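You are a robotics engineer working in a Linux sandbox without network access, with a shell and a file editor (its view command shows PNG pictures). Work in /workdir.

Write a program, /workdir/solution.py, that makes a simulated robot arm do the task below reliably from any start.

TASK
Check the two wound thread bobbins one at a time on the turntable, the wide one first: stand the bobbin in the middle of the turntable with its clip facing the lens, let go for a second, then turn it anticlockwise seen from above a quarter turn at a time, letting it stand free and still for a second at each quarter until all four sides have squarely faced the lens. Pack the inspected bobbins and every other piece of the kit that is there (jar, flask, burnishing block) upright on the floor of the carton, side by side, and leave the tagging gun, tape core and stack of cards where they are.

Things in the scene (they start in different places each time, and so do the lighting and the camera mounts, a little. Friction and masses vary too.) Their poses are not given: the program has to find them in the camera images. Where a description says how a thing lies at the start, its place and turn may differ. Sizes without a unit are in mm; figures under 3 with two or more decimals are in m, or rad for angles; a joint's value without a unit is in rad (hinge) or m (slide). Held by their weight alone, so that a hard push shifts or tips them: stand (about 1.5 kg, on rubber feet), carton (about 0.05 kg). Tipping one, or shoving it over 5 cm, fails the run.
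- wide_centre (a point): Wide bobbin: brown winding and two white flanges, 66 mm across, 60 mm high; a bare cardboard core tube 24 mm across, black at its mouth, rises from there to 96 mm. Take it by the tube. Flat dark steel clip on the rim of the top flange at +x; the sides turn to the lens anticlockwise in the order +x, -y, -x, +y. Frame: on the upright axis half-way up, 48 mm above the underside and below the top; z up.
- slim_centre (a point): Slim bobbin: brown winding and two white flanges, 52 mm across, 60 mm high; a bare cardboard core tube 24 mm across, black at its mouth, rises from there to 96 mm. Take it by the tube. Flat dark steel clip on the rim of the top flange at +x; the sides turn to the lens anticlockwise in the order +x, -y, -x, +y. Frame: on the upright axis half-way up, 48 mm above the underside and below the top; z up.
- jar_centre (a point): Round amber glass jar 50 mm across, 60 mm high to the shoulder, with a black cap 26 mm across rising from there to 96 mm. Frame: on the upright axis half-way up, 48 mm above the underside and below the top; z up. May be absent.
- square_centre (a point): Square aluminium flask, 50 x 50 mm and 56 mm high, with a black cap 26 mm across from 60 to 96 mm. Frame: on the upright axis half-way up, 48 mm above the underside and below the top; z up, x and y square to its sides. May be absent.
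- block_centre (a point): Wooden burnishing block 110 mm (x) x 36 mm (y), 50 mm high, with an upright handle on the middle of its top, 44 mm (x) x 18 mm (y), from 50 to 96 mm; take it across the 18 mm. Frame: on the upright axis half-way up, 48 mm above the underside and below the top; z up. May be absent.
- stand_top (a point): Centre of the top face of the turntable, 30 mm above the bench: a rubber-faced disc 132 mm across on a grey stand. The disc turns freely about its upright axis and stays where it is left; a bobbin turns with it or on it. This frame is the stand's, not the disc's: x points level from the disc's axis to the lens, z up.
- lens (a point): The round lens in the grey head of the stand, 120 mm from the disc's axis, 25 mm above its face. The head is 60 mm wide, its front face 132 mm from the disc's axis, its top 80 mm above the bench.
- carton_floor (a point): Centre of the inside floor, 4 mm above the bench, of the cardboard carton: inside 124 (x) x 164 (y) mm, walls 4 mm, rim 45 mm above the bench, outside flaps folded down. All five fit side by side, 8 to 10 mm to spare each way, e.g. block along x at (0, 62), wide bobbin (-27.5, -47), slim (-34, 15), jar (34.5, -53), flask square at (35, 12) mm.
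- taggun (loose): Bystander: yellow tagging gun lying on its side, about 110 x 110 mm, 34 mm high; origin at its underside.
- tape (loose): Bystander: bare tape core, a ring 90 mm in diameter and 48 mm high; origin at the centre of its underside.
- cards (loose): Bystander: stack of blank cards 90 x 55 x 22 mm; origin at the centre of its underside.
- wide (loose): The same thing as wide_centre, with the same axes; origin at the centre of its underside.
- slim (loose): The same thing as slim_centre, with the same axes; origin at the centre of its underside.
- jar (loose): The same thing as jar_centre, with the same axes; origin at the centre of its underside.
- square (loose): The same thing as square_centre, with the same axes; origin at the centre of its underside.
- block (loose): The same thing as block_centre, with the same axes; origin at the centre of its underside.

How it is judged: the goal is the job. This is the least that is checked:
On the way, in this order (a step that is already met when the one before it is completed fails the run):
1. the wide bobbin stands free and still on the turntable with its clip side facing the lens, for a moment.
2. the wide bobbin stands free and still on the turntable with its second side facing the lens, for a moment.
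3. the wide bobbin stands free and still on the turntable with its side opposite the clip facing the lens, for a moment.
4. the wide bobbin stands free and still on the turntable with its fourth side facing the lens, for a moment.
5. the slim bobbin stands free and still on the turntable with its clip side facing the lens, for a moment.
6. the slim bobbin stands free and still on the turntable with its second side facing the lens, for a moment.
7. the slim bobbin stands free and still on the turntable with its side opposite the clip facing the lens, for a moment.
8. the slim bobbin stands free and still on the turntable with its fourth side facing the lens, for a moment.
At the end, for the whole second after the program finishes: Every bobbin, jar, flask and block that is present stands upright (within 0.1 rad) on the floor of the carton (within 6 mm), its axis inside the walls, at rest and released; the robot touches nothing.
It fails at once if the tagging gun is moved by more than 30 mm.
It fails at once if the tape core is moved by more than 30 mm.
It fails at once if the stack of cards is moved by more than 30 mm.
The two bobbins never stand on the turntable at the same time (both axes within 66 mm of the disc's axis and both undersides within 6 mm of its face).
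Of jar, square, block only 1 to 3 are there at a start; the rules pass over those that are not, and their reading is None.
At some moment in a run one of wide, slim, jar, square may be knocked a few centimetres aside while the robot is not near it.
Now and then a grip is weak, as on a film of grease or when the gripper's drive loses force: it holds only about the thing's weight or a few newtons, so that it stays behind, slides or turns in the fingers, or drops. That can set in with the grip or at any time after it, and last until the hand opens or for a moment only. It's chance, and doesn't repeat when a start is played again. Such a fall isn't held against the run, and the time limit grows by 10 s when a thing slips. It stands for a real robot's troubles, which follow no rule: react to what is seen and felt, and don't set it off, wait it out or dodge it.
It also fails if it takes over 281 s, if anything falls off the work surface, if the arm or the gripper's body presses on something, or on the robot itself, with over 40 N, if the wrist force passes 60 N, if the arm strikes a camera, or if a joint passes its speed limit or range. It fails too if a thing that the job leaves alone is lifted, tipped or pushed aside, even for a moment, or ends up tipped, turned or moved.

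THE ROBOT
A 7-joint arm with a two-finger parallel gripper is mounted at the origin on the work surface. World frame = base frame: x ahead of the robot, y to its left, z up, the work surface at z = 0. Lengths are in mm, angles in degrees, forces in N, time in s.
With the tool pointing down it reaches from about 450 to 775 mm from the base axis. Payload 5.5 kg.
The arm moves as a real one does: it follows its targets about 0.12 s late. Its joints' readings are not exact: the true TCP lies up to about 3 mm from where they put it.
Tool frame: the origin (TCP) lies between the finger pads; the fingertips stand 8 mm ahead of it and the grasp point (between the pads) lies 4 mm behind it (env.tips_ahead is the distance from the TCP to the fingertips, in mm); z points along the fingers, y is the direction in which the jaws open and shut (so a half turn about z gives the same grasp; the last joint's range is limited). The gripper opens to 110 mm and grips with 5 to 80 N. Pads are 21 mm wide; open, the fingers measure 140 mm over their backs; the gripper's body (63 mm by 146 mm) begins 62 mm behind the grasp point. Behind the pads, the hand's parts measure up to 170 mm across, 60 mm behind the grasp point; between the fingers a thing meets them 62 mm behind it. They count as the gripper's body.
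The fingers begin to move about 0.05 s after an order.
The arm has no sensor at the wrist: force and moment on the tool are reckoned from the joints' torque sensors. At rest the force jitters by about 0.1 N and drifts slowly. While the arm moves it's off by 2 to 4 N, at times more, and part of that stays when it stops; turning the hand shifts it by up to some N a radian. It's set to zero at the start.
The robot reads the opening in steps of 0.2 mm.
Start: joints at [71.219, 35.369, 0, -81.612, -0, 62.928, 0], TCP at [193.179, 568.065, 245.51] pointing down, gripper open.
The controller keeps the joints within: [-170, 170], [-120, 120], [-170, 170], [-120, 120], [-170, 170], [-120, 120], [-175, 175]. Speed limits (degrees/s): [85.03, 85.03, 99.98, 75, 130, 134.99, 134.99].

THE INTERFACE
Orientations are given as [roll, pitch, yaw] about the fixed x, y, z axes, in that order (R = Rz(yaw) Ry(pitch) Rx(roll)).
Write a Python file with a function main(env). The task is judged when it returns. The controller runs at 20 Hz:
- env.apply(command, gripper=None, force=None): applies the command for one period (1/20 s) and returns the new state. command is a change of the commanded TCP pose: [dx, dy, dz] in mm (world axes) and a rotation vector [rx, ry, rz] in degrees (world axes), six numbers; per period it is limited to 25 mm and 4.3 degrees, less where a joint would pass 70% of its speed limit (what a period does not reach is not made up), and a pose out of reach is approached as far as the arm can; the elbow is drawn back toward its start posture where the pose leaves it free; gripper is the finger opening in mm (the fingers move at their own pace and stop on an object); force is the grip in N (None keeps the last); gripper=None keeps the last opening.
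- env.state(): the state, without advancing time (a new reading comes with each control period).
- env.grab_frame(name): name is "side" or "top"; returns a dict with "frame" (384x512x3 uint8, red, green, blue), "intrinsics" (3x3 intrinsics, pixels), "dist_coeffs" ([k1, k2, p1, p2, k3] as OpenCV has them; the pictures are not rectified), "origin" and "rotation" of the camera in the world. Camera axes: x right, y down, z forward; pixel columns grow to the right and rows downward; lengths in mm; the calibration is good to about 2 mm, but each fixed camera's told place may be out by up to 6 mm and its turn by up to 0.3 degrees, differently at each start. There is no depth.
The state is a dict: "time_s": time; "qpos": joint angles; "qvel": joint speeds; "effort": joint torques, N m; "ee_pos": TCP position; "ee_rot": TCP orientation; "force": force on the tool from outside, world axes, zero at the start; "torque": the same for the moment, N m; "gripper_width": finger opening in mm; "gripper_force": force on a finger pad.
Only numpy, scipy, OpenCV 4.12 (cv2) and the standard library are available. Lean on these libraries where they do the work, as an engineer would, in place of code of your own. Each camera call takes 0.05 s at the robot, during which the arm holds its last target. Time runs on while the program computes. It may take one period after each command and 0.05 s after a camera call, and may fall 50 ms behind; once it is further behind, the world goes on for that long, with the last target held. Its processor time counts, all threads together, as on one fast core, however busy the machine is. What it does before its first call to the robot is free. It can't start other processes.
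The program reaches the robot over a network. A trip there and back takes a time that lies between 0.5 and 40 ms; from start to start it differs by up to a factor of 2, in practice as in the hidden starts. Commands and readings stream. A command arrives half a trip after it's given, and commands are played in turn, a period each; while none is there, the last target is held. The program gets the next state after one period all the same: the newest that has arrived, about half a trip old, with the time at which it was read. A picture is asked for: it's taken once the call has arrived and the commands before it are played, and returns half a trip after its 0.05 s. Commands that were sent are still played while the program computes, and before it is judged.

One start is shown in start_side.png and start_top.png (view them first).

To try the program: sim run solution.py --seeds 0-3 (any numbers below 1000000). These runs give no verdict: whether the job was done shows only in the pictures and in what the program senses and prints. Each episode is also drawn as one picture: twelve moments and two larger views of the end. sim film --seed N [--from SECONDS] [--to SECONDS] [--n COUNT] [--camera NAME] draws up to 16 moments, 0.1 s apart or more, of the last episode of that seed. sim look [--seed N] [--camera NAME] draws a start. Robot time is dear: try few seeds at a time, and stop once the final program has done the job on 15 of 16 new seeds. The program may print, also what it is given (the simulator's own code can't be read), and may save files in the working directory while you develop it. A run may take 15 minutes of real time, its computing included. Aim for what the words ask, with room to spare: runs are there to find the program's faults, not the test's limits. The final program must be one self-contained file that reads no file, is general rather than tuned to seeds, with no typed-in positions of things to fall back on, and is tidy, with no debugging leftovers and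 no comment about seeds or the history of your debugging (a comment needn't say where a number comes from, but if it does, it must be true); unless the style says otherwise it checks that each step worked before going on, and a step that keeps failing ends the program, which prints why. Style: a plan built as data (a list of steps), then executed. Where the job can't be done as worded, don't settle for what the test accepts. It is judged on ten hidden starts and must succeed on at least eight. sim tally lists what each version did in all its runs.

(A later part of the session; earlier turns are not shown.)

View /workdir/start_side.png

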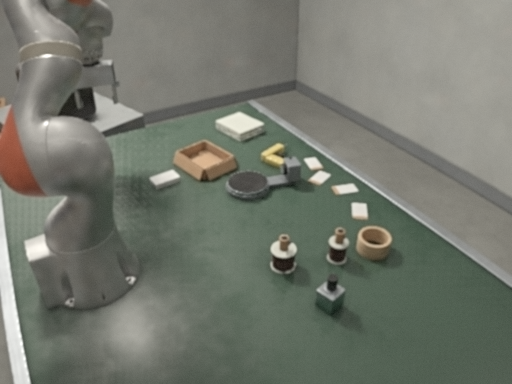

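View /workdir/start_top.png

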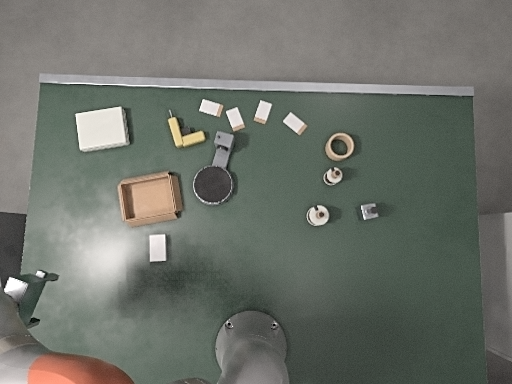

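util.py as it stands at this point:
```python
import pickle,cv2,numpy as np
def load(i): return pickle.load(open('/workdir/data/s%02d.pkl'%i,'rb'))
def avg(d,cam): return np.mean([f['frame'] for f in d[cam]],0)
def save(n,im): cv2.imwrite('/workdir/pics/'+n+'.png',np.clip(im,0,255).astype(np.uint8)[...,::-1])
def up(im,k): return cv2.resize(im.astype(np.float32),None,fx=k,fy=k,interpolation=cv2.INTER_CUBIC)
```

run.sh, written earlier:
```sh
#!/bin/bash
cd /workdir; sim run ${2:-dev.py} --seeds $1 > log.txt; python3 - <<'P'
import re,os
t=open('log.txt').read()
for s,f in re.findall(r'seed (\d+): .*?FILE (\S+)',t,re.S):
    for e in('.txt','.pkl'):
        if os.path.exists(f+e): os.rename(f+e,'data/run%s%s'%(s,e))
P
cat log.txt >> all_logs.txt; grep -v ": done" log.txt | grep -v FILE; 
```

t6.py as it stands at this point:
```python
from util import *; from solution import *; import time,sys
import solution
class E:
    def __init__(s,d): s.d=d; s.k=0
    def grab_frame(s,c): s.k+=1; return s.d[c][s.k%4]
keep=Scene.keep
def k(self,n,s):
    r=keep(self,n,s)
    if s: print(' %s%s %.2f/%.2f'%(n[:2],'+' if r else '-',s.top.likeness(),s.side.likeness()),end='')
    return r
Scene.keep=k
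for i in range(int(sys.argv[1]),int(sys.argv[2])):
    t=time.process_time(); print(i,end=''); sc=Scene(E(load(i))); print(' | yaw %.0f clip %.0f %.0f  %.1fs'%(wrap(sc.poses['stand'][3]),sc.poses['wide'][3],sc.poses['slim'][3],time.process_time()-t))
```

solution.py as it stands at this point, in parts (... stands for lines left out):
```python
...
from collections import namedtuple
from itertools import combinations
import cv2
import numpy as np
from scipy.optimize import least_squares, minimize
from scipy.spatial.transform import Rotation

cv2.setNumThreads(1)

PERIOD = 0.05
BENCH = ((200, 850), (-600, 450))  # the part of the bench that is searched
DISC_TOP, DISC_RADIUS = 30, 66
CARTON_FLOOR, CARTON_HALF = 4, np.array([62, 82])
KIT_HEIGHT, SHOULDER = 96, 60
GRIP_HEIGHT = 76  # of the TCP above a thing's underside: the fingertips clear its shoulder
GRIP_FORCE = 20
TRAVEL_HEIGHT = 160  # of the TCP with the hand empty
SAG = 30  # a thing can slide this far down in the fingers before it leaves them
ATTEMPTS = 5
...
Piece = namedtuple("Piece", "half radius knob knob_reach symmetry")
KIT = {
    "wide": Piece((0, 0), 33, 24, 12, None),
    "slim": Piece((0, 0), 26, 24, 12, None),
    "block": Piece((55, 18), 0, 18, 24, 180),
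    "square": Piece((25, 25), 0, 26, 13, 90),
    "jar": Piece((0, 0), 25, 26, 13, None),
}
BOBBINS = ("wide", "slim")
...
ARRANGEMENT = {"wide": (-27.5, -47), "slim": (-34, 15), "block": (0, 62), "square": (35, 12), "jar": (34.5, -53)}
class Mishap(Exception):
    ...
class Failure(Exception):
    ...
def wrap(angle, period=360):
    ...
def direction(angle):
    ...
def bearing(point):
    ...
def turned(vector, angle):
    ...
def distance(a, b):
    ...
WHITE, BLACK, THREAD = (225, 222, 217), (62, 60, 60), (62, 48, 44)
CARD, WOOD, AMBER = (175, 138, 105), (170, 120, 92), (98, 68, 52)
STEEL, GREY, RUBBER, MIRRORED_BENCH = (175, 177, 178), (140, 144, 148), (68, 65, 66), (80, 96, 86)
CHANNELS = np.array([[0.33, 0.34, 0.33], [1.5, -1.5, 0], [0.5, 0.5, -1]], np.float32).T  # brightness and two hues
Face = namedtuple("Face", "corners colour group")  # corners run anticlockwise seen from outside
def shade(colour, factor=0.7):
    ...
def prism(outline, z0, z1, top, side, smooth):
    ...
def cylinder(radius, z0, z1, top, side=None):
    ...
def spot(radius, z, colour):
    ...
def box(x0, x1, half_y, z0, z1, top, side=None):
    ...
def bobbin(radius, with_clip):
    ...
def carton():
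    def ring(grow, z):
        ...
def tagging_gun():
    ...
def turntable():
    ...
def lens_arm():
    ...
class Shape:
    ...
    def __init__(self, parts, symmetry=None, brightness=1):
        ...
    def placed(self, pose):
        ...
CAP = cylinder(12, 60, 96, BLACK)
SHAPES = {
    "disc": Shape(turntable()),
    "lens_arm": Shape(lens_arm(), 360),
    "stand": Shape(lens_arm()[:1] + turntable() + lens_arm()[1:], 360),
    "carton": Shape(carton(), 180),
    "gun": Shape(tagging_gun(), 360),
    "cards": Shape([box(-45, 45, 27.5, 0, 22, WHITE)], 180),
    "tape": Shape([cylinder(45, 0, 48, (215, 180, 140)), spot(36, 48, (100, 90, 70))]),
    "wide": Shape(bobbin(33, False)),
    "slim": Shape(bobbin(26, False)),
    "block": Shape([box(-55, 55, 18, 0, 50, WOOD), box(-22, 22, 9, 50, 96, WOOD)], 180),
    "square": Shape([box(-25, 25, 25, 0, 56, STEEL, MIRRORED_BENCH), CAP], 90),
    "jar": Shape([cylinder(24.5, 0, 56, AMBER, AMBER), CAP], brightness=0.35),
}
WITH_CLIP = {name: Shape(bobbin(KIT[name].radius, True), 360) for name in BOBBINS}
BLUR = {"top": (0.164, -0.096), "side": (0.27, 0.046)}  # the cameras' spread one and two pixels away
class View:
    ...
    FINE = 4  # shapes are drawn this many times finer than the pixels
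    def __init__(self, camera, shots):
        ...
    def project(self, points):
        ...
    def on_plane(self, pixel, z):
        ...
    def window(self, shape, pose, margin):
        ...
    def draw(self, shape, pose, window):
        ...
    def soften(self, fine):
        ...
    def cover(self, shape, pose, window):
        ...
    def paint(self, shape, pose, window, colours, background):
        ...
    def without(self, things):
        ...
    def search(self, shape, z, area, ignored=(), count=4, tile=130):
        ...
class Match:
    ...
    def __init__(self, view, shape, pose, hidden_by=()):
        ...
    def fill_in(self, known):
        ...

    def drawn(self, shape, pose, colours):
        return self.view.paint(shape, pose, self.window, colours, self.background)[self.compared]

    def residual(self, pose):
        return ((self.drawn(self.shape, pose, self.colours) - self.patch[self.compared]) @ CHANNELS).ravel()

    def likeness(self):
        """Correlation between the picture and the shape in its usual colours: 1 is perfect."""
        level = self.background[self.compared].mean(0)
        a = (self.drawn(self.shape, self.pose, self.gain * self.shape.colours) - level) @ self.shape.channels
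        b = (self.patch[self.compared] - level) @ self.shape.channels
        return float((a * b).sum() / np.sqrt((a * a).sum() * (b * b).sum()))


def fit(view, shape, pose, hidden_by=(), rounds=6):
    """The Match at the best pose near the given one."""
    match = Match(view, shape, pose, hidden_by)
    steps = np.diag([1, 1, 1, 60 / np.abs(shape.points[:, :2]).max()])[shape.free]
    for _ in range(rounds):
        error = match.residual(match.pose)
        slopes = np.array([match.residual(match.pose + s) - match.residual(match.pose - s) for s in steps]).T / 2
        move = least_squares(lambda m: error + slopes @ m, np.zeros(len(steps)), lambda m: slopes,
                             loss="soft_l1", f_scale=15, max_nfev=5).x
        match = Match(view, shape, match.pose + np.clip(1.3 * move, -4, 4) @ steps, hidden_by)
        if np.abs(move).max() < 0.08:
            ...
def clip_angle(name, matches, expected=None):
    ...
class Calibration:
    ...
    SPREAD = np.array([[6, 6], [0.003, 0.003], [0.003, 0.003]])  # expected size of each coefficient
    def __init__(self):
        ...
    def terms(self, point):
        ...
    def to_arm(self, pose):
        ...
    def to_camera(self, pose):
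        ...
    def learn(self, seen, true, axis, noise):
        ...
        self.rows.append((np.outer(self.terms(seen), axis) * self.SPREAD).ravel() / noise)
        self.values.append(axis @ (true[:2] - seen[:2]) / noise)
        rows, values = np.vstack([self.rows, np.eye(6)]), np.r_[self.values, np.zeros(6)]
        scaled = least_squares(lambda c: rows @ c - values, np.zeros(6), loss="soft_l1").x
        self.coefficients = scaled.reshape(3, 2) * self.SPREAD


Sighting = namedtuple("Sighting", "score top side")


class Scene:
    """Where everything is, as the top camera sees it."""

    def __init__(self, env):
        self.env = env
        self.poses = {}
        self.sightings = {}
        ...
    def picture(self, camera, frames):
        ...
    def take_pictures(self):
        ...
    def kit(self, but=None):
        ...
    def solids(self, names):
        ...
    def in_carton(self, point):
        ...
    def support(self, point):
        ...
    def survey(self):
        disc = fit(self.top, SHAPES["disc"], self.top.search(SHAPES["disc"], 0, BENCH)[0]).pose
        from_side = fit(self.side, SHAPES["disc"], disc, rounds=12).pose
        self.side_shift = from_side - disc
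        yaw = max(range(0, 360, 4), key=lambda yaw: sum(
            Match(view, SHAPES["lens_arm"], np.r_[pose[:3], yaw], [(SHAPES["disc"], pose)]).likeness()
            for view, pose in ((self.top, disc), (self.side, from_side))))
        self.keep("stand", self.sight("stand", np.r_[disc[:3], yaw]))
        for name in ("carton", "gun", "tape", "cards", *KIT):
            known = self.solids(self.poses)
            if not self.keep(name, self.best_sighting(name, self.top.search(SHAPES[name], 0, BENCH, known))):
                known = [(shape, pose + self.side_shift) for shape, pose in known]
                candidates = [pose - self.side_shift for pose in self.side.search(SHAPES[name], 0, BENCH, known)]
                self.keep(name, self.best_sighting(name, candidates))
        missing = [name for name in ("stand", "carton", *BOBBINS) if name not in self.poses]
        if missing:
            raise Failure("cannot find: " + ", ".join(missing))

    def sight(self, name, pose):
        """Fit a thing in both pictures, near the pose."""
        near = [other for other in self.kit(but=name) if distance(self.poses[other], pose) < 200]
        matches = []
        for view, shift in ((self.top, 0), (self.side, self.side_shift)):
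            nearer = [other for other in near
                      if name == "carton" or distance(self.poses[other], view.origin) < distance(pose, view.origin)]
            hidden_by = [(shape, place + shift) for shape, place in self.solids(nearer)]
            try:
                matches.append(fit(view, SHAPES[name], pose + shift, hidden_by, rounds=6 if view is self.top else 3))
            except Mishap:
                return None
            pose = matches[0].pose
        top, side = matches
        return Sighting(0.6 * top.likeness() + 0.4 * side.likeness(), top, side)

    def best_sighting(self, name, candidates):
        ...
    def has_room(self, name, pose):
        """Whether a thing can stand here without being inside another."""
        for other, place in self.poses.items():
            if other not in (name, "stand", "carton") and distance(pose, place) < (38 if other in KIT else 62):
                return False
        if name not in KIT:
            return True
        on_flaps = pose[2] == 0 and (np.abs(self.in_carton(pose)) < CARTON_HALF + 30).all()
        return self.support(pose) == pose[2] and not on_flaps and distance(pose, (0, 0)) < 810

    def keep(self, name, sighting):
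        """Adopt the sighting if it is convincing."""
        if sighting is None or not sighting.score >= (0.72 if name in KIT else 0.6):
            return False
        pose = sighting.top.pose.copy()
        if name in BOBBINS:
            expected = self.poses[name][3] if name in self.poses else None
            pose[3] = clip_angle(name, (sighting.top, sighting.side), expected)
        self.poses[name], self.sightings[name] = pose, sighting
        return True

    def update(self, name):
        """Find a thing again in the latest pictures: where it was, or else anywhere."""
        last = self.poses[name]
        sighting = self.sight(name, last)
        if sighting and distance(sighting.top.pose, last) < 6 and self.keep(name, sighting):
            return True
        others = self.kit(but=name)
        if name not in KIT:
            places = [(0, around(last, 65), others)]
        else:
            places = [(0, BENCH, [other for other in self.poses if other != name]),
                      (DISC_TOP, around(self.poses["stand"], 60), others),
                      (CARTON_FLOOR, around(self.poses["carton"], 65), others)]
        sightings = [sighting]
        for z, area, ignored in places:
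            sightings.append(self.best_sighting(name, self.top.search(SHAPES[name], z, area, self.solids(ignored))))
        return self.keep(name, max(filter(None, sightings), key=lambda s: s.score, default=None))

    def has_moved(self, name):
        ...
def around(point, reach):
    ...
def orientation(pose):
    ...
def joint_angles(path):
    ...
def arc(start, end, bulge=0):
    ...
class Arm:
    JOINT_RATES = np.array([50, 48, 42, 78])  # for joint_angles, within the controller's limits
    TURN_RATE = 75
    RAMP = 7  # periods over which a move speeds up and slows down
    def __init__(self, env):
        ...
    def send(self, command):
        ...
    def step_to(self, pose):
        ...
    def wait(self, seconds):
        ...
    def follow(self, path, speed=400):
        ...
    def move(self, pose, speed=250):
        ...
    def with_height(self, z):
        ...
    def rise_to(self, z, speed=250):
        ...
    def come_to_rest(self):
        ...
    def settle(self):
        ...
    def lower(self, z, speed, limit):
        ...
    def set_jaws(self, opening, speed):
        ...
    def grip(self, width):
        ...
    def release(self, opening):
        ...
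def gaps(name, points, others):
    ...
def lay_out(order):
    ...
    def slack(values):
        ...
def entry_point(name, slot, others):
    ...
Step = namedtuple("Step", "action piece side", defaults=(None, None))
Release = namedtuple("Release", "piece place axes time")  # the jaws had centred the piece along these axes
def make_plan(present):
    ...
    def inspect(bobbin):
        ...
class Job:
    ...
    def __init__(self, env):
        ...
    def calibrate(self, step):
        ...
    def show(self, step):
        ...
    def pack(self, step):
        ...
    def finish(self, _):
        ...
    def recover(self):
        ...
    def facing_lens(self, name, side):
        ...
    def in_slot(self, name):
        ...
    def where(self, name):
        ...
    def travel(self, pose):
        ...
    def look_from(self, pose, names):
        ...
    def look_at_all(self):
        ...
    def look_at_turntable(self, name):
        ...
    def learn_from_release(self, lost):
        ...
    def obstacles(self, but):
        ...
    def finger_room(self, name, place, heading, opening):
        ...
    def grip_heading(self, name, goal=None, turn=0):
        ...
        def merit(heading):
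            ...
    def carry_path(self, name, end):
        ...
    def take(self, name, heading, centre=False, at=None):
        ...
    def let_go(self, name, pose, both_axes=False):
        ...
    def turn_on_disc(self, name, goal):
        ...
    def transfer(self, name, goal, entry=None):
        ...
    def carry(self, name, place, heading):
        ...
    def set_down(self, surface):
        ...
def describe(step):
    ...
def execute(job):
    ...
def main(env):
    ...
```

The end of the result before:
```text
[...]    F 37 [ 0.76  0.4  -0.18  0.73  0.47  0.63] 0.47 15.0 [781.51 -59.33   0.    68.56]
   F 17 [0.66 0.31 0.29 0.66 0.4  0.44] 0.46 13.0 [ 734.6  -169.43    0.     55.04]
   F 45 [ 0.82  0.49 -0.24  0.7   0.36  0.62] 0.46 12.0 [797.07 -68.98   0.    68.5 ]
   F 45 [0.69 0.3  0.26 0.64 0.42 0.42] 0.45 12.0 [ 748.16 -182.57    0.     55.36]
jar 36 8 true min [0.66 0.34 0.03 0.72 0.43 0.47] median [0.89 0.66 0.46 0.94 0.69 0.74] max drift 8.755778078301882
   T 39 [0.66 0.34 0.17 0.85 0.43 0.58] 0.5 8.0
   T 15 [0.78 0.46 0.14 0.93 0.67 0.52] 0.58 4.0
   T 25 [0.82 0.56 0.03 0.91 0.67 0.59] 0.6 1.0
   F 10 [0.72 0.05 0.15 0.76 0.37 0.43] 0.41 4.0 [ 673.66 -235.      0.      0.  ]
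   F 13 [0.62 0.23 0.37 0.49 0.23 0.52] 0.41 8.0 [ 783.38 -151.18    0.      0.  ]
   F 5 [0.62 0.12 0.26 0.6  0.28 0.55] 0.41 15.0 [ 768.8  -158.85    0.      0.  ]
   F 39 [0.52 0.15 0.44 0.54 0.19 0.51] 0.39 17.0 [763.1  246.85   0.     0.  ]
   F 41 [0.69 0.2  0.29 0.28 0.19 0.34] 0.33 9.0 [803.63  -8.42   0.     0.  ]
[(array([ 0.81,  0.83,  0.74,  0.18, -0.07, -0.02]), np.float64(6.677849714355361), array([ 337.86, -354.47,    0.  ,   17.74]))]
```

```bash
cd /workdir; python3 - <<'E'
s=open('solution.py').read()
a=s.index("    def likeness(self):"); b=s.index("def fit(")
s=s[:a]+'''    def likeness(self):
        """How well the shape in its usual colours explains the picture, in bulk and in detail: 1 is perfect."""
        drawn = self.view.paint(self.shape, self.pose, self.window, self.gain * self.shape.colours, self.background)
        level = self.background[self.compared].mean(0)

        def correlation(measure):
            a, b = (measure(np.float32(picture))[self.compared] @ self.shape.channels for picture in (drawn, self.patch))
            return float((a * b).sum() / np.sqrt((a * a).sum() * (b * b).sum() + 1e-6))

        return (correlation(lambda p: p - level)
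                + correlation(lambda p: cv2.GaussianBlur(p, (0, 0), 0.7) - cv2.GaussianBlur(p, (0, 0), 2))) / 2


'''+s[b:]
s=s.replace("BENCH = ((200, 850), (-600, 450))","BENCH = ((200, 940), (-590, 450))")
s=s.replace('''        self.keep("stand", self.sight("stand", np.r_[disc[:3], yaw]))
        for name in ("carton", "gun", "tape", "cards", *KIT):
            known = self.solids(self.poses)
            if not self.keep(name, self.best_sighting(name, self.top.search(SHAPES[name], 0, BENCH, known))):
                known = [(shape, pose + self.side_shift) for shape, pose in known]
                candidates = [pose - self.side_shift for pose in self.side.search(SHAPES[name], 0, BENCH, known)]
                self.keep(name, self.best_sighting(name, candidates))
''','''        self.keep("stand", self.sight("stand", np.r_[disc[:3], yaw]))
        for name in ("carton", "gun", "tape", "cards", *KIT):
            candidates = self.top.search(SHAPES[name], 0, BENCH, self.solids(self.poses))
            if self.keep(name, self.best_sighting(name, candidates)):
                shifts = [s.side.pose - s.top.pose for s in self.sightings.values()]
                self.side_shift = np.median(shifts, axis=0) * (1, 1, 0, 0)
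''')
s=s.replace("hidden_by, rounds=6 if view is self.top else 3))","hidden_by))")
s=s.replace('''        for other, place in self.poses.items():
            if other not in (name, "stand", "carton") and distance(pose, place) < (38 if other in KIT else 62):
                return False
        if name not in KIT:
            return True
''','''        if name not in KIT:
            return True
        for other in self.kit(but=name):
            place, piece = self.poses[other], KIT[other]
            outside = np.maximum(np.abs(turned(pose[:2] - place[:2], -place[3])) - piece.half, 0)
            if np.linalg.norm(outside) < piece.radius + 10:
                return False
''')
s=s.replace('''    def keep(self, name, sighting):
        """Adopt the sighting if it is convincing."""
        if sighting is None or not sighting.score >= (0.72 if name in KIT else 0.6):''','''    def keep(self, name, sighting, allowance=0.0):
        """Adopt the sighting if it is convincing."""
        if sighting is None or sighting.score < LEAST_SCORE[name] - allowance:''')
s=s.replace('''Sighting = namedtuple("Sighting", "score top side")
''','''Sighting = namedtuple("Sighting", "score top side")
LEAST_SCORE = {"stand": 0.45, "carton": 0.5, "gun": 0.65, "tape": 0.6, "cards": 0.7,
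               "wide": 0.66, "slim": 0.68, "block": 0.55, "square": 0.68, "jar": 0.52}
''')
s=s.replace("< 6 and self.keep(name, sighting):","< 6 and self.keep(name, sighting, allowance=0.1):")
open('solution.py','w').write(s)
E
sed -i "s/%s%s %.2f\/%.2f'%(n\[:2\],'+' if r else '-',s.top.likeness(),s.side.likeness())/%s%s%.2f'%(n[:2],'+' if r else '-',s.score)/" t6.py
export OMP_NUM_THREADS=1 OPENBLAS_NUM_THREADS=1; for k in 0 12 24 36; do python3 t6.py $k $((k+12)) > o$k.txt & done; wait; cat o0.txt o12.txt o24.txt o36.txt
```

```bash
cd /workdir; ./run.sh 0; cat data/run0.txt
```

```text
0 st+0.78 ca+0.78 gu+0.79 ta+0.84 ca+0.93 wi+0.90 sl+0.88 bl+0.81 sq+0.86 ja+0.75 | yaw -34 clip 19 66  7.5s
1 st+0.79 ca+0.81 gu+0.78 ta+0.82 ca+0.93 wi+0.92 sl+0.88 bl+0.79 sq-0.33 ja+0.82 | yaw 31 clip 55 93  7.5s
2 st+0.82 ca+0.65 gu+0.78 ta+0.82 ca+0.90 wi+0.88 sl+0.88 bl+0.78 sq+0.84 ja+0.80 | yaw -28 clip 285 21  7.0s
3 st+0.79 ca+0.64 gu+0.72 ta+0.81 ca+0.94 wi+0.88 sl+0.82 bl-0.29 sq+0.79 ja-0.29 | yaw 6 clip 85 247  6.8s
4 st+0.83 ca+0.75 gu+0.83 ta+0.84 ca+0.97 wi+0.86 sl+0.83 bl-0.41 sq+0.86 ja+0.79 | yaw -30 clip 151 166  7.3s
5 st+0.79 ca+0.72 gu+0.80 ta+0.83 ca+0.89 wi+0.86 sl+0.84 bl-0.31 sq+0.82 ja-0.32 | yaw -15 clip 168 215  7.4s
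6 st+0.75 ca+0.72 gu+0.82 ta+0.82 ca+0.92 wi+0.85 sl+0.82 bl+0.80 sq+0.83 ja+0.82 | yaw -9 clip 95 142  7.5s
7 st+0.75 ca+0.73 gu+0.76 ta+0.82 ca+0.94 wi+0.87 sl+0.83 bl+0.70 sq+0.86 ja+0.77 | yaw -19 clip 327 153  7.5s
8 st+0.82 ca+0.70 gu+0.82 ta+0.84 ca+0.97 wi+0.87 sl+0.82 bl-0.44 ja+0.80 | yaw 20 clip 126 200  7.6s
9 st+0.78 ca+0.73 gu+0.77 ta+0.84 ca+0.95 wi+0.89 sl+0.84 bl-0.29 sq+0.83 ja-0.44 | yaw 19 clip 52 145  8.0s
10 st+0.74 ca+0.65 gu+0.80 ta+0.85 ca+0.92 wi+0.89 sl+0.90 bl+0.78 sq+0.88 ja-0.24 | yaw -24 clip 336 279  7.4s
11 st+0.80 ca+0.79 gu+0.81 ta+0.85 ca+0.95 wi+0.85 sl+0.83 bl+0.75 sq+0.81 ja+0.81 | yaw -33 clip 237 110  6.9s
12 st+0.81 ca+0.74 gu+0.80 ta+0.82 ca+0.96 wi+0.86 sl+0.83 bl-0.28 sq+0.83 ja+0.77 | yaw -23 clip 232 72  7.3s
13 st+0.81 ca+0.68 gu+0.81 ta+0.84 ca+0.90 wi+0.90 sl+0.86 bl+0.77 sq-0.30 ja+0.77 | yaw -16 clip 72 118  7.5s
14 st+0.71 ca+0.69 gu+0.82 ta+0.77 ca+0.96 wi+0.86 sl+0.86 bl-0.42 ja+0.71 | yaw 24 clip 1 30  7.0s
15 st+0.73 ca+0.64 gu+0.80 ta+0.74 ca+0.97 wi+0.86 sl+0.84 bl-0.26 sq+0.83 ja+0.69 | yaw -32 clip 31 305  6.7s
16 st+0.82 ca+0.79 gu+0.80 ta+0.83 ca+0.97 wi+0.84 sl+0.86 bl+0.78 sq-0.31 ja+0.81 | yaw -11 clip 316 23  7.2s
17 st+0.80 ca+0.66 gu+0.81 ta+0.84 ca+0.92 wi+0.89 sl+0.85 bl+0.75 sq-0.36 ja-0.43 | yaw -9 clip 236 110  7.3s
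18 st+0.73 ca+0.75 gu+0.83 ta+0.79 ca+0.94 wi+0.88 sl+0.84 bl+0.75 ja-0.23 | yaw -30 clip 252 225  7.3s
19 st+0.85 ca+0.78 gu+0.83 ta+0.84 ca+0.97 wi+0.83 sl+0.84 bl+0.76 sq-0.31 ja+0.69 | yaw -31 clip 135 310  7.3s
20 st+0.83 ca+0.76 gu+0.81 ta+0.84 ca+0.91 wi+0.88 sl+0.86 bl+0.76 sq+0.87 ja+0.79 | yaw 1 clip 224 74  7.4s
21 st+0.69 ca+0.75 gu+0.67 ta+0.81 ca+0.92 wi+0.84 sl+0.80 bl-0.39 sq+0.83 ja+0.76 | yaw -28 clip 349 221  7.6s
22 st+0.74 ca+0.72 gu+0.73 ta+0.80 ca+0.94 wi+0.87 sl+0.85 bl+0.73 sq+0.85 ja+0.69 | yaw 10 clip 191 183  7.4s
23 st+0.78 ca+0.77 gu+0.81 ta+0.78 ca+0.97 wi+0.87 sl+0.85 bl+0.75 sq+0.85 ja+0.77 | yaw -27 clip 260 246  6.8s
24 st+0.80 ca+0.74 gu+0.79 ta+0.81 ca+0.90 wi+0.85 sl+0.84 bl+0.75 sq+0.83 ja+0.80 | yaw 1 clip 240 119  7.3s
25 st+0.73 ca+0.70 gu+0.80 ta+0.77 ca+0.94 wi+0.84 sl+0.82 bl-0.21 sq+0.81 ja+0.73 | yaw -9 clip 84 345  7.4s
26 st+0.79 ca+0.75 gu+0.82 ta+0.84 ca+0.97 wi+0.87 sl+0.86 bl-0.27 sq+0.85 ja-0.36 | yaw 14 clip 217 69  6.9s
27 st+0.76 ca+0.77 gu+0.76 ta+0.81 ca+0.96 wi+0.85 sl+0.85 bl+0.73 sq+0.81 ja+0.73 | yaw -12 clip 313 328  6.7s
28 st+0.77 ca+0.72 gu+0.80 ta+0.78 ca+0.91 wi+0.80 sl+0.85 bl+0.72 sq+0.84 ja+0.80 | yaw -32 clip 277 26  7.1s
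29 st+0.78 ca+0.67 gu+0.75 ta+0.82 ca+0.94 wi+0.89 sl+0.87 bl+0.77 sq+0.82 ja+0.77 | yaw -16 clip 257 347  7.3s
30 st+0.82 ca+0.73 gu+0.80 ta+0.83 ca+0.97 wi+0.85 sl+0.83 bl+0.73 sq+0.78 ja+0.77 | yaw 6 clip 352 126  7.4s
31 st+0.82 ca+0.75 gu+0.83 ta+0.82 ca+0.97 wi+0.87 sl+0.80 bl+0.76 sq+0.80 ja+0.81 | yaw -2 clip 218 342  7.3s
32 st+0.82 ca+0.71 gu+0.82 ta+0.84 ca+0.88 wi+0.88 sl+0.84 bl-0.43 sq-0.53 ja+0.81 | yaw -12 clip 103 262  7.5s
33 st+0.75 ca+0.81 gu+0.82 ta+0.84 ca+0.93 wi+0.92 sl+0.89 bl+0.81 sq-0.32 ja+0.83 | yaw -17 clip 283 279  7.6s
34 st+0.82 ca+0.72 gu+0.81 ta+0.79 ca+0.95 wi+0.85 sl+0.82 bl+0.71 sq+0.86 ja-0.33 | yaw 10 clip 232 228  7.2s
35 st+0.80 ca+0.74 gu+0.82 ta+0.82 ca+0.96 wi+0.85 sl+0.83 bl-0.40 sq+0.85 ja-0.29 | yaw 31 clip 187 311  7.0s
36 st+0.76 ca+0.74 gu+0.81 ta+0.82 ca+0.93 wi+0.87 sl+0.85 bl+0.75 sq+0.82 ja+0.79 | yaw -7 clip 159 290  7.4s
37 st+0.82 ca+0.68 gu+0.81 ta+0.82 ca+0.92 wi+0.89 sl+0.85 bl-0.31 sq-0.36 ja+0.80 | yaw 14 clip 206 181  7.6s
38 st+0.78 ca+0.71 gu+0.81 ta+0.80 ca+0.95 wi+0.84 sl+0.81 bl+0.76 sq+0.78 ja-0.43 | yaw 9 clip 183 346  7.0s
39 st+0.64 ca+0.72 gu+0.81 ta+0.74 ca+0.97 wi+0.85 sl+0.81 bl+0.73 sq+0.81 ja+0.60 | yaw -23 clip 228 214  6.7s
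40 st+0.78 ca+0.65 gu+0.81 ta+0.81 ca+0.93 wi+0.87 sl+0.86 bl+0.76 sq+0.85 ja+0.81 | yaw -30 clip 241 258  7.3s
41 st+0.79 ca+0.80 gu+0.79 ta+0.82 ca+0.92 wi+0.85 sl+0.84 bl+0.73 sq+0.87 ja+0.80 | yaw 22 clip 241 207  7.4s
42 st+0.76 ca+0.68 gu+0.79 ta+0.81 ca+0.96 wi+0.86 sl+0.83 bl+0.68 sq+0.78 ja+0.77 | yaw 13 clip 174 253  7.6s
43 st+0.81 ca+0.77 gu+0.82 ta+0.84 ca+0.92 wi+0.88 sl+0.86 bl-0.48 sq+0.89 ja+0.82 | yaw 24 clip 280 195  7.6s
44 st+0.76 ca+0.61 gu+0.75 ta+0.81 ca+0.92 wi+0.88 sl+0.81 bl+0.73 sq+0.81 ja+0.72 | yaw 33 clip 254 94  7.5s
45 st+0.77 ca+0.68 gu+0.81 ta+0.84 ca+0.92 wi+0.88 sl+0.87 bl+0.79 sq-0.32 ja-0.29 | yaw 22 clip 167 94  7.9s
46 st+0.74 ca+0.77 gu+0.85 ta+0.80 ca+0.93 wi+0.88 sl+0.85 bl-0.41 sq+0.81 ja+0.82 | yaw 8 clip 254 65  7.2s
47 st+0.76 ca+0.74 gu+0.69 ta+0.78 ca+0.91 wi+0.85 sl+0.89 bl-0.34 sq+0.84 ja-0.22 | yaw -27 clip 340 335  7.0s
```

```text
seed 0: ran (243.98 s, 11.73 s of it while the program computed)
  peaks (forces smoothed over 0.04 s; joint_speed as a share of its limit): {'wrist_N': 36.52, 'joint_speed': 0.56}
  printed:
seed 0 drawn, picture: /workdir/pics/film_52_0.png
1 run
   0.0 see stand True [569.5   4.    0.  326.3] 0.85 0.67 
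   0.0 see carton True [541.4 258.5   0.    6.5] 0.75 0.83 
   0.0 see gun True [726.  263.5   0.  337.8] 0.80 0.78 
   0.0 see tape True [ 744.1 -350.5    0.     0. ] 0.84 0.83 
   0.0 see cards True [278.3 366.3   0.   -1. ] 0.95 0.90 
   0.0 see wide True [ 636.1 -283.     0.    18.6] 0.90 0.91 
   0.0 see slim True [ 417.7 -126.8    0.    66.2] 0.84 0.93 
   0.0 see block True [ 421.3 -383.     0.    47.5] 0.79 0.84 
   0.0 see square True [ 467.2 -253.3    0.     8.9] 0.88 0.84 
   0.0 see jar True [ 667.2 -195.8    0.     0. ] 0.80 0.66 
   0.0 slots {'jar': array([ 34.4, -54.4]), 'wide': array([-25.7, -46.4]), 'block': array([ 0. , 61.4]), 'slim': array([-33.4,  14.8]), 'square': array([28.2, 10.4])}
  15.2 lower [76. 60.  8.] False [ 636.1 -283.    76.    63.6    0. ]
  16.1 grip True 23.473999999999997 19.99361962080002
  20.8 grip True 23.473999999999997 20.000147223472595
  26.3 see carton True [541.3 258.5   0.    6.2] 0.75 0.83 
  26.3 see wide True [ 638.4 -281.5    0.    18.7] 0.90 0.92 
  26.3 see slim True [ 417.8 -126.8    0.    66.3] 0.85 0.92 
  26.3 see block True [ 421.3 -383.2    0.    47.6] 0.80 0.84 
  26.3 see square True [ 467.2 -253.2    0.     8.9] 0.88 0.84 
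  26.3 see jar True [ 667.1 -195.8    0.     0. ] 0.80 0.65 
  26.3 learn [0.4 0.9] raw -2.5 res -0.0 [-1.1 -2.2  0.   0.   0.   0. ]
  26.3 learn [ 0.9 -0.4] raw -1.4 res -0.0 [-2.3 -1.6  0.   0.   0.   0. ]
  26.3 ##  26.3 s  calibrate wide: done
  32.7 lower [76. 60.  8.] False [ 664.8 -197.4   76.  -105.     0. ]
  33.5 grip True 25.652 19.994522631168365
  37.8 grip True 25.652 19.999416768550873
  43.6 lower [85. 45.  5.] False [572.4 211.9  85.   21.2   0. ]
  44.2 lower [77. 12.  3.] True [572.4 211.9  79.8  21.2   0. ]
  46.8 lower [77.3 10.   3. ] True [579.  206.6  79.9  21.2   0. ]
  51.0 see carton True [541.3 258.6   0.    6.3] 0.74 0.84 
  51.0 see wide True [ 570.7 -271.2    0.    18. ] 0.89 0.91 
  51.0 see slim True [ 417.7 -126.7    0.    66.3] 0.85 0.93 
  51.0 see block True [ 421.2 -383.2    0.    47.4] 0.79 0.84 
  51.0 see square True [ 467.2 -253.2    0.     8.8] 0.88 0.83 
  51.0 see jar True [582.9 207.    4.   36.2] 0.64 0.73 [ 35.8 -55.8]
  51.0 ##  51.0 s  pack jar: done
  57.9 lower [76. 60.  8.] False [ 568.4 -272.8   76.    18.     0. ]
  58.7 grip True 23.473999999999997 20.000005960464478
  63.4 lower [111.  45.   5.] False [567.1   2.4 111.  -33.7   0. ]
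  64.0 lower [103.  12.   3.] True [567.1   2.4 106.3 -33.7   0. ]
  67.5 see wide True [570.    3.3  30.  325.6] 0.90 0.87 
  67.5 learn [0.6 0.8] raw -2.5 res 0.0 [-2.3 -1.6 -0.  -0.   0.1  0.1]
  67.5 ##  67.5 s  show wide, side 1: done
  71.7 lower [106.  60.   8.] False [567.2   2.4 106.  -45.1   0. ]
  72.5 grip True 23.473999999999997 20.000338554382324
  81.2 see wide True [569.4   4.3  30.   58.2] 0.90 0.92 
  81.2 learn [-0.7  0.7] raw 0.5 res -0.0 [-2.3 -1.6 -0.  -0.   0.2  0. ]
  81.2 ##  81.2 s  show wide, side 2: done
  87.2 lower [106.  60.   8.] False [567.2   2.4 106.  -43.8   0. ]
  88.0 grip True 23.473999999999997 19.998529851436615
  96.7 see wide True [568.2   4.   30.  146.8] 0.90 0.88 
  96.7 learn [-0.7  0.7] raw -0.2 res -0.4 [-2.2 -1.7 -0.2  0.1  0.7 -0.3]
  96.7 ##  96.7 s  show wide, side 3: done
 102.8 lower [106.  60.   8.] False [567.4   2.2 106.  -44.5   0. ]
 103.5 grip True 23.473999999999997 20.010504605888855
 110.5 see wide True [569.2   1.8  30.  237.5] 0.91 0.87 
 110.5 learn [-0.7  0.7] raw 1.6 res 1.1 [-2.3 -1.6 -0.  -0.   0.1  0.1]
 110.5 ## 110.5 s  show wide, side 4: done
 113.5 lower [106.  60.   8.] False [566.9   0.2 106.   -2.5   0. ]
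 114.3 grip True 23.473999999999997 20.00042885541916
 120.0 lower [85. 45.  5.] False [520.7 233.5  85.   19.3   0. ]
 120.6 lower [77. 12.  3.] True [520.7 233.5  79.8  19.3   0. ]
 122.6 lower [77.3 10.   3. ] True [518.5 208.1  79.8  19.3   0. ]
 126.7 see carton True [541.3 258.6   0.    6.4] 0.72 0.84 
 126.7 see wide True [521.  208.4   4.  258.6] 0.70 0.69 [-25.8 -47.6]
 126.7 see slim True [ 417.6 -126.7    0.    65.8] 0.85 0.93 
 126.7 see block True [ 421.3 -383.2    0.    47.3] 0.79 0.83 
 126.7 see square True [ 467.2 -253.2    0.     8.9] 0.88 0.83 
 126.7 see jar True [582.3 206.9   4.   36.2] 0.64 0.68 [ 35. -56.]
 126.7 learn [-0.3  0.9] raw 0.5 res 1.0 [-2.3 -1.6  0.  -0.1 -0.   0.5]
 126.7 ## 126.7 s  pack wide: done
 133.5 lower [76. 60.  8.] False [ 419.  -384.9   76.  -132.7    0. ]
 134.3 grip True 17.908 19.955068230628967
 142.6 lower [85. 45.  5.] False [532.6 313.4  85.    6.4   0. ]
 143.2 lower [77. 12.  3.] True [532.6 313.4  80.4   6.4   0. ]
 145.9 lower [77.9 10.   3. ] True [532.1 318.4  80.4   6.4   0. ]
 149.8 see carton True [541.  259.1   0.    6.5] 0.67 0.86 
 149.8 see wide True [521.  208.5   4.  259.4] 0.71 0.70 [-25.6 -48.1]
 149.8 see slim True [ 417.7 -126.8    0.    66.3] 0.84 0.92 
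 149.8 see block True [536.4 320.2   4.  186.9] 0.61 0.68 [ 2.3 61.2]
 149.8 see square True [ 467.2 -253.2    0.     8.8] 0.88 0.84 
 149.8 see jar True [582.7 207.7   4.   36.2] 0.64 0.68 [ 35.6 -55.8]
 149.8 ## 149.8 s  pack block: done
 154.5 lower [76. 60.  8.] False [ 415.4 -128.3   76.    36.3    0. ]
 155.3 grip True 23.473999999999997 19.99882400035858
 160.5 lower [111.  45.   5.] False [567.1   2.5 111.  -63.7   0. ]
 161.1 lower [103.  12.   3.] True [567.1   2.5 106.9 -63.7   0. ]
 164.6 see slim True [569.6   3.8  30.  324.4] 0.92 0.83 
 164.6 learn [0.9 0.4] raw -2.7 res 0.0 [-2.3 -1.6  0.  -0.1 -0.   0.5]
 164.6 ## 164.6 s  show slim, side 1: done
 168.8 lower [106.  60.   8.] False [567.1   2.5 106.  -45.7   0. ]
 169.6 grip True 23.473999999999997 20.00031888484955
 176.6 see slim True [569.7   3.6  30.   56.3] 0.91 0.90 
 176.6 learn [-0.7  0.7] raw 1.1 res 0.3 [-2.3 -1.6  0.1 -0.2 -0.3  0.8]
 176.6 ## 176.6 s  show slim, side 2: done
 180.9 lower [106.  60.   8.] False [567.    2.6 106.  -44.7   0. ]
 181.7 grip True 23.473999999999997 20.000334084033966
 188.6 see slim True [570.1   4.   30.  148.3] 0.89 0.86 
 188.6 learn [-0.7  0.7] raw 1.3 res 0.4 [-2.4 -1.5  0.1 -0.2 -0.5  1. ]
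 188.6 ## 188.6 s  show slim, side 3: done
 192.9 lower [106.  60.   8.] False [566.9   2.7 106.  -43.7   0. ]
 193.7 grip True 23.473999999999997 19.997675120830536
 200.6 see slim True [569.1   4.7  30.  236. ] 0.89 0.87 
 200.6 learn [-0.7  0.7] raw 0.4 res -0.4 [-2.4 -1.6  0.1 -0.2 -0.3  0.8]
 200.6 ## 200.6 s  show slim, side 4: done
 203.6 lower [106.  60.   8.] False [566.6   3.4 106.   -4.    0. ]
 204.4 grip True 23.473999999999997 19.999889731407166
 211.3 lower [85. 45.  5.] False [533.8 269.3  85.   23.7   0. ]
 212.0 lower [77. 12.  3.] True [533.8 269.3  79.8  23.7   0. ]
 214.1 lower [77.3 10.   3. ] True [503.7 268.9  79.9  23.7   0. ]
 218.1 see carton True [540.9 259.1   0.    6.5] 0.66 0.87 
 218.1 see wide True [521.  208.4   4.  259.6] 0.71 0.64 [-25.5 -48.1]
 218.1 see slim True [506.8 269.4   4.  261.9] 0.71 0.57 [-32.8  14.1]
 218.1 see block True [536.4 321.1   4.  185. ] 0.62 0.70 [ 2.5 62.1]
 218.1 see square True [ 467.2 -253.3    0.     8.9] 0.88 0.84 
 218.1 see jar True [582.8 207.8   4.   36.2] 0.65 0.70 [ 35.8 -55.7]
 218.1 learn [-0.4  0.9] raw 0.8 res 0.6 [-2.3 -1.6  0.1 -0.2 -0.4  1.1]
 218.1 ## 218.1 s  pack slim: done
 224.5 lower [76. 60.  8.] False [ 464.8 -254.8   76.    38.9    0. ]
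 225.3 grip True 25.652 19.996741712093353
 229.5 grip True 25.652 19.99958485364914
 237.0 lower [85. 45.  5.] False [565.2 271.6  85.   36.5   0. ]
 237.6 lower [77. 12.  3.] True [565.2 271.6  80.5  36.5   0. ]
 241.6 see carton True [541.  259.1   0.    6.5] 0.68 0.89 
 241.6 see wide True [521.  208.5   4.  259.7] 0.74 0.62 [-25.7 -48. ]
 241.6 see slim True [506.8 269.4   4.  262.2] 0.70 0.56 [-32.8  14.1]
 241.6 see block True [536.3 321.3   4.  185.7] 0.65 0.70 [ 2.3 62.3]
 241.6 see square True [569.2 271.7   4.   97.9] 0.65 0.87 [29.4  9.4]
 241.6 see jar True [582.4 208.2   4.   36.2] 0.63 0.70 [ 35.3 -55.3]
 241.6 ## 241.6 s  pack square: done
 242.1 see carton True [541.1 259.1   0.    6.5] 0.67 0.89 
 242.1 see wide True [521.  208.6   4.  260. ] 0.74 0.62 [-25.6 -48. ]
 242.1 see slim True [506.8 269.5   4.  262.5] 0.70 0.57 [-32.9  14.2]
 242.1 see block True [536.3 321.2   4.  185.4] 0.64 0.70 [ 2.3 62.3]
 242.1 see square True [569.1 271.8   4.   98. ] 0.64 0.87 [29.3  9.4]
 242.1 see jar True [582.3 208.    4.   36.2] 0.63 0.70 [ 35.2 -55.4]
 242.1 ## 242.1 s  finish: done
```

View /workdir/pics/film_52_0.png

```bash
cd /workdir; cat > plot.py <<'E'
from util import *; import sys
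L,sh,h=pickle.load(open('data/run%s.pkl'%sys.argv[1],'rb'))
t0,t1=float(sys.argv[2]),float(sys.argv[3]); L=L[(L[:,0]>=t0)&(L[:,0]<=t1)]
W=1800; rows=[]
for names,cols in ((['x','y','z'],[1,2,3]),(['fx','fy','fz'],[4,5,6]),(['w','gf'],[7,8]),(['j1','j3','j7'],[9,11,15])):
    im=np.full((260,W,3),255,np.uint8); lo,hi=L[:,cols].min(),L[:,cols].max()
    if names[0]=='x': lo,hi=50,260; cols=[3]; names=['z']
    for t in range(int(t0),int(t1)+1):
        x=int((t-t0)/(t1-t0)*W); cv2.line(im,(x,0),(x,260),(225,225,225)); 
        if t%max(1,int((t1-t0)/30))==0: cv2.putText(im,str(t),(x,255),0,.4,(0,0,0))
    for k,(n,c) in enumerate(zip(names,cols)):
        col=[(255,0,0),(0,160,0),(0,0,255)][k]
        cv2.polylines(im,[np.c_[(L[:,0]-t0)/(t1-t0)*W,245-(L[:,c]-lo)/(hi-lo+1e-6)*235].astype(np.int32)],False,col); cv2.putText(im,n,(200+40*k,15),0,.5,col)
    cv2.putText(im,'%.1f..%.1f'%(lo,hi),(0,15),0,.5,(0,0,0)); rows.append(im)
save('z',np.vstack(rows))
E
python3 plot.py 0 30 100
```

View /workdir/pics/z.png

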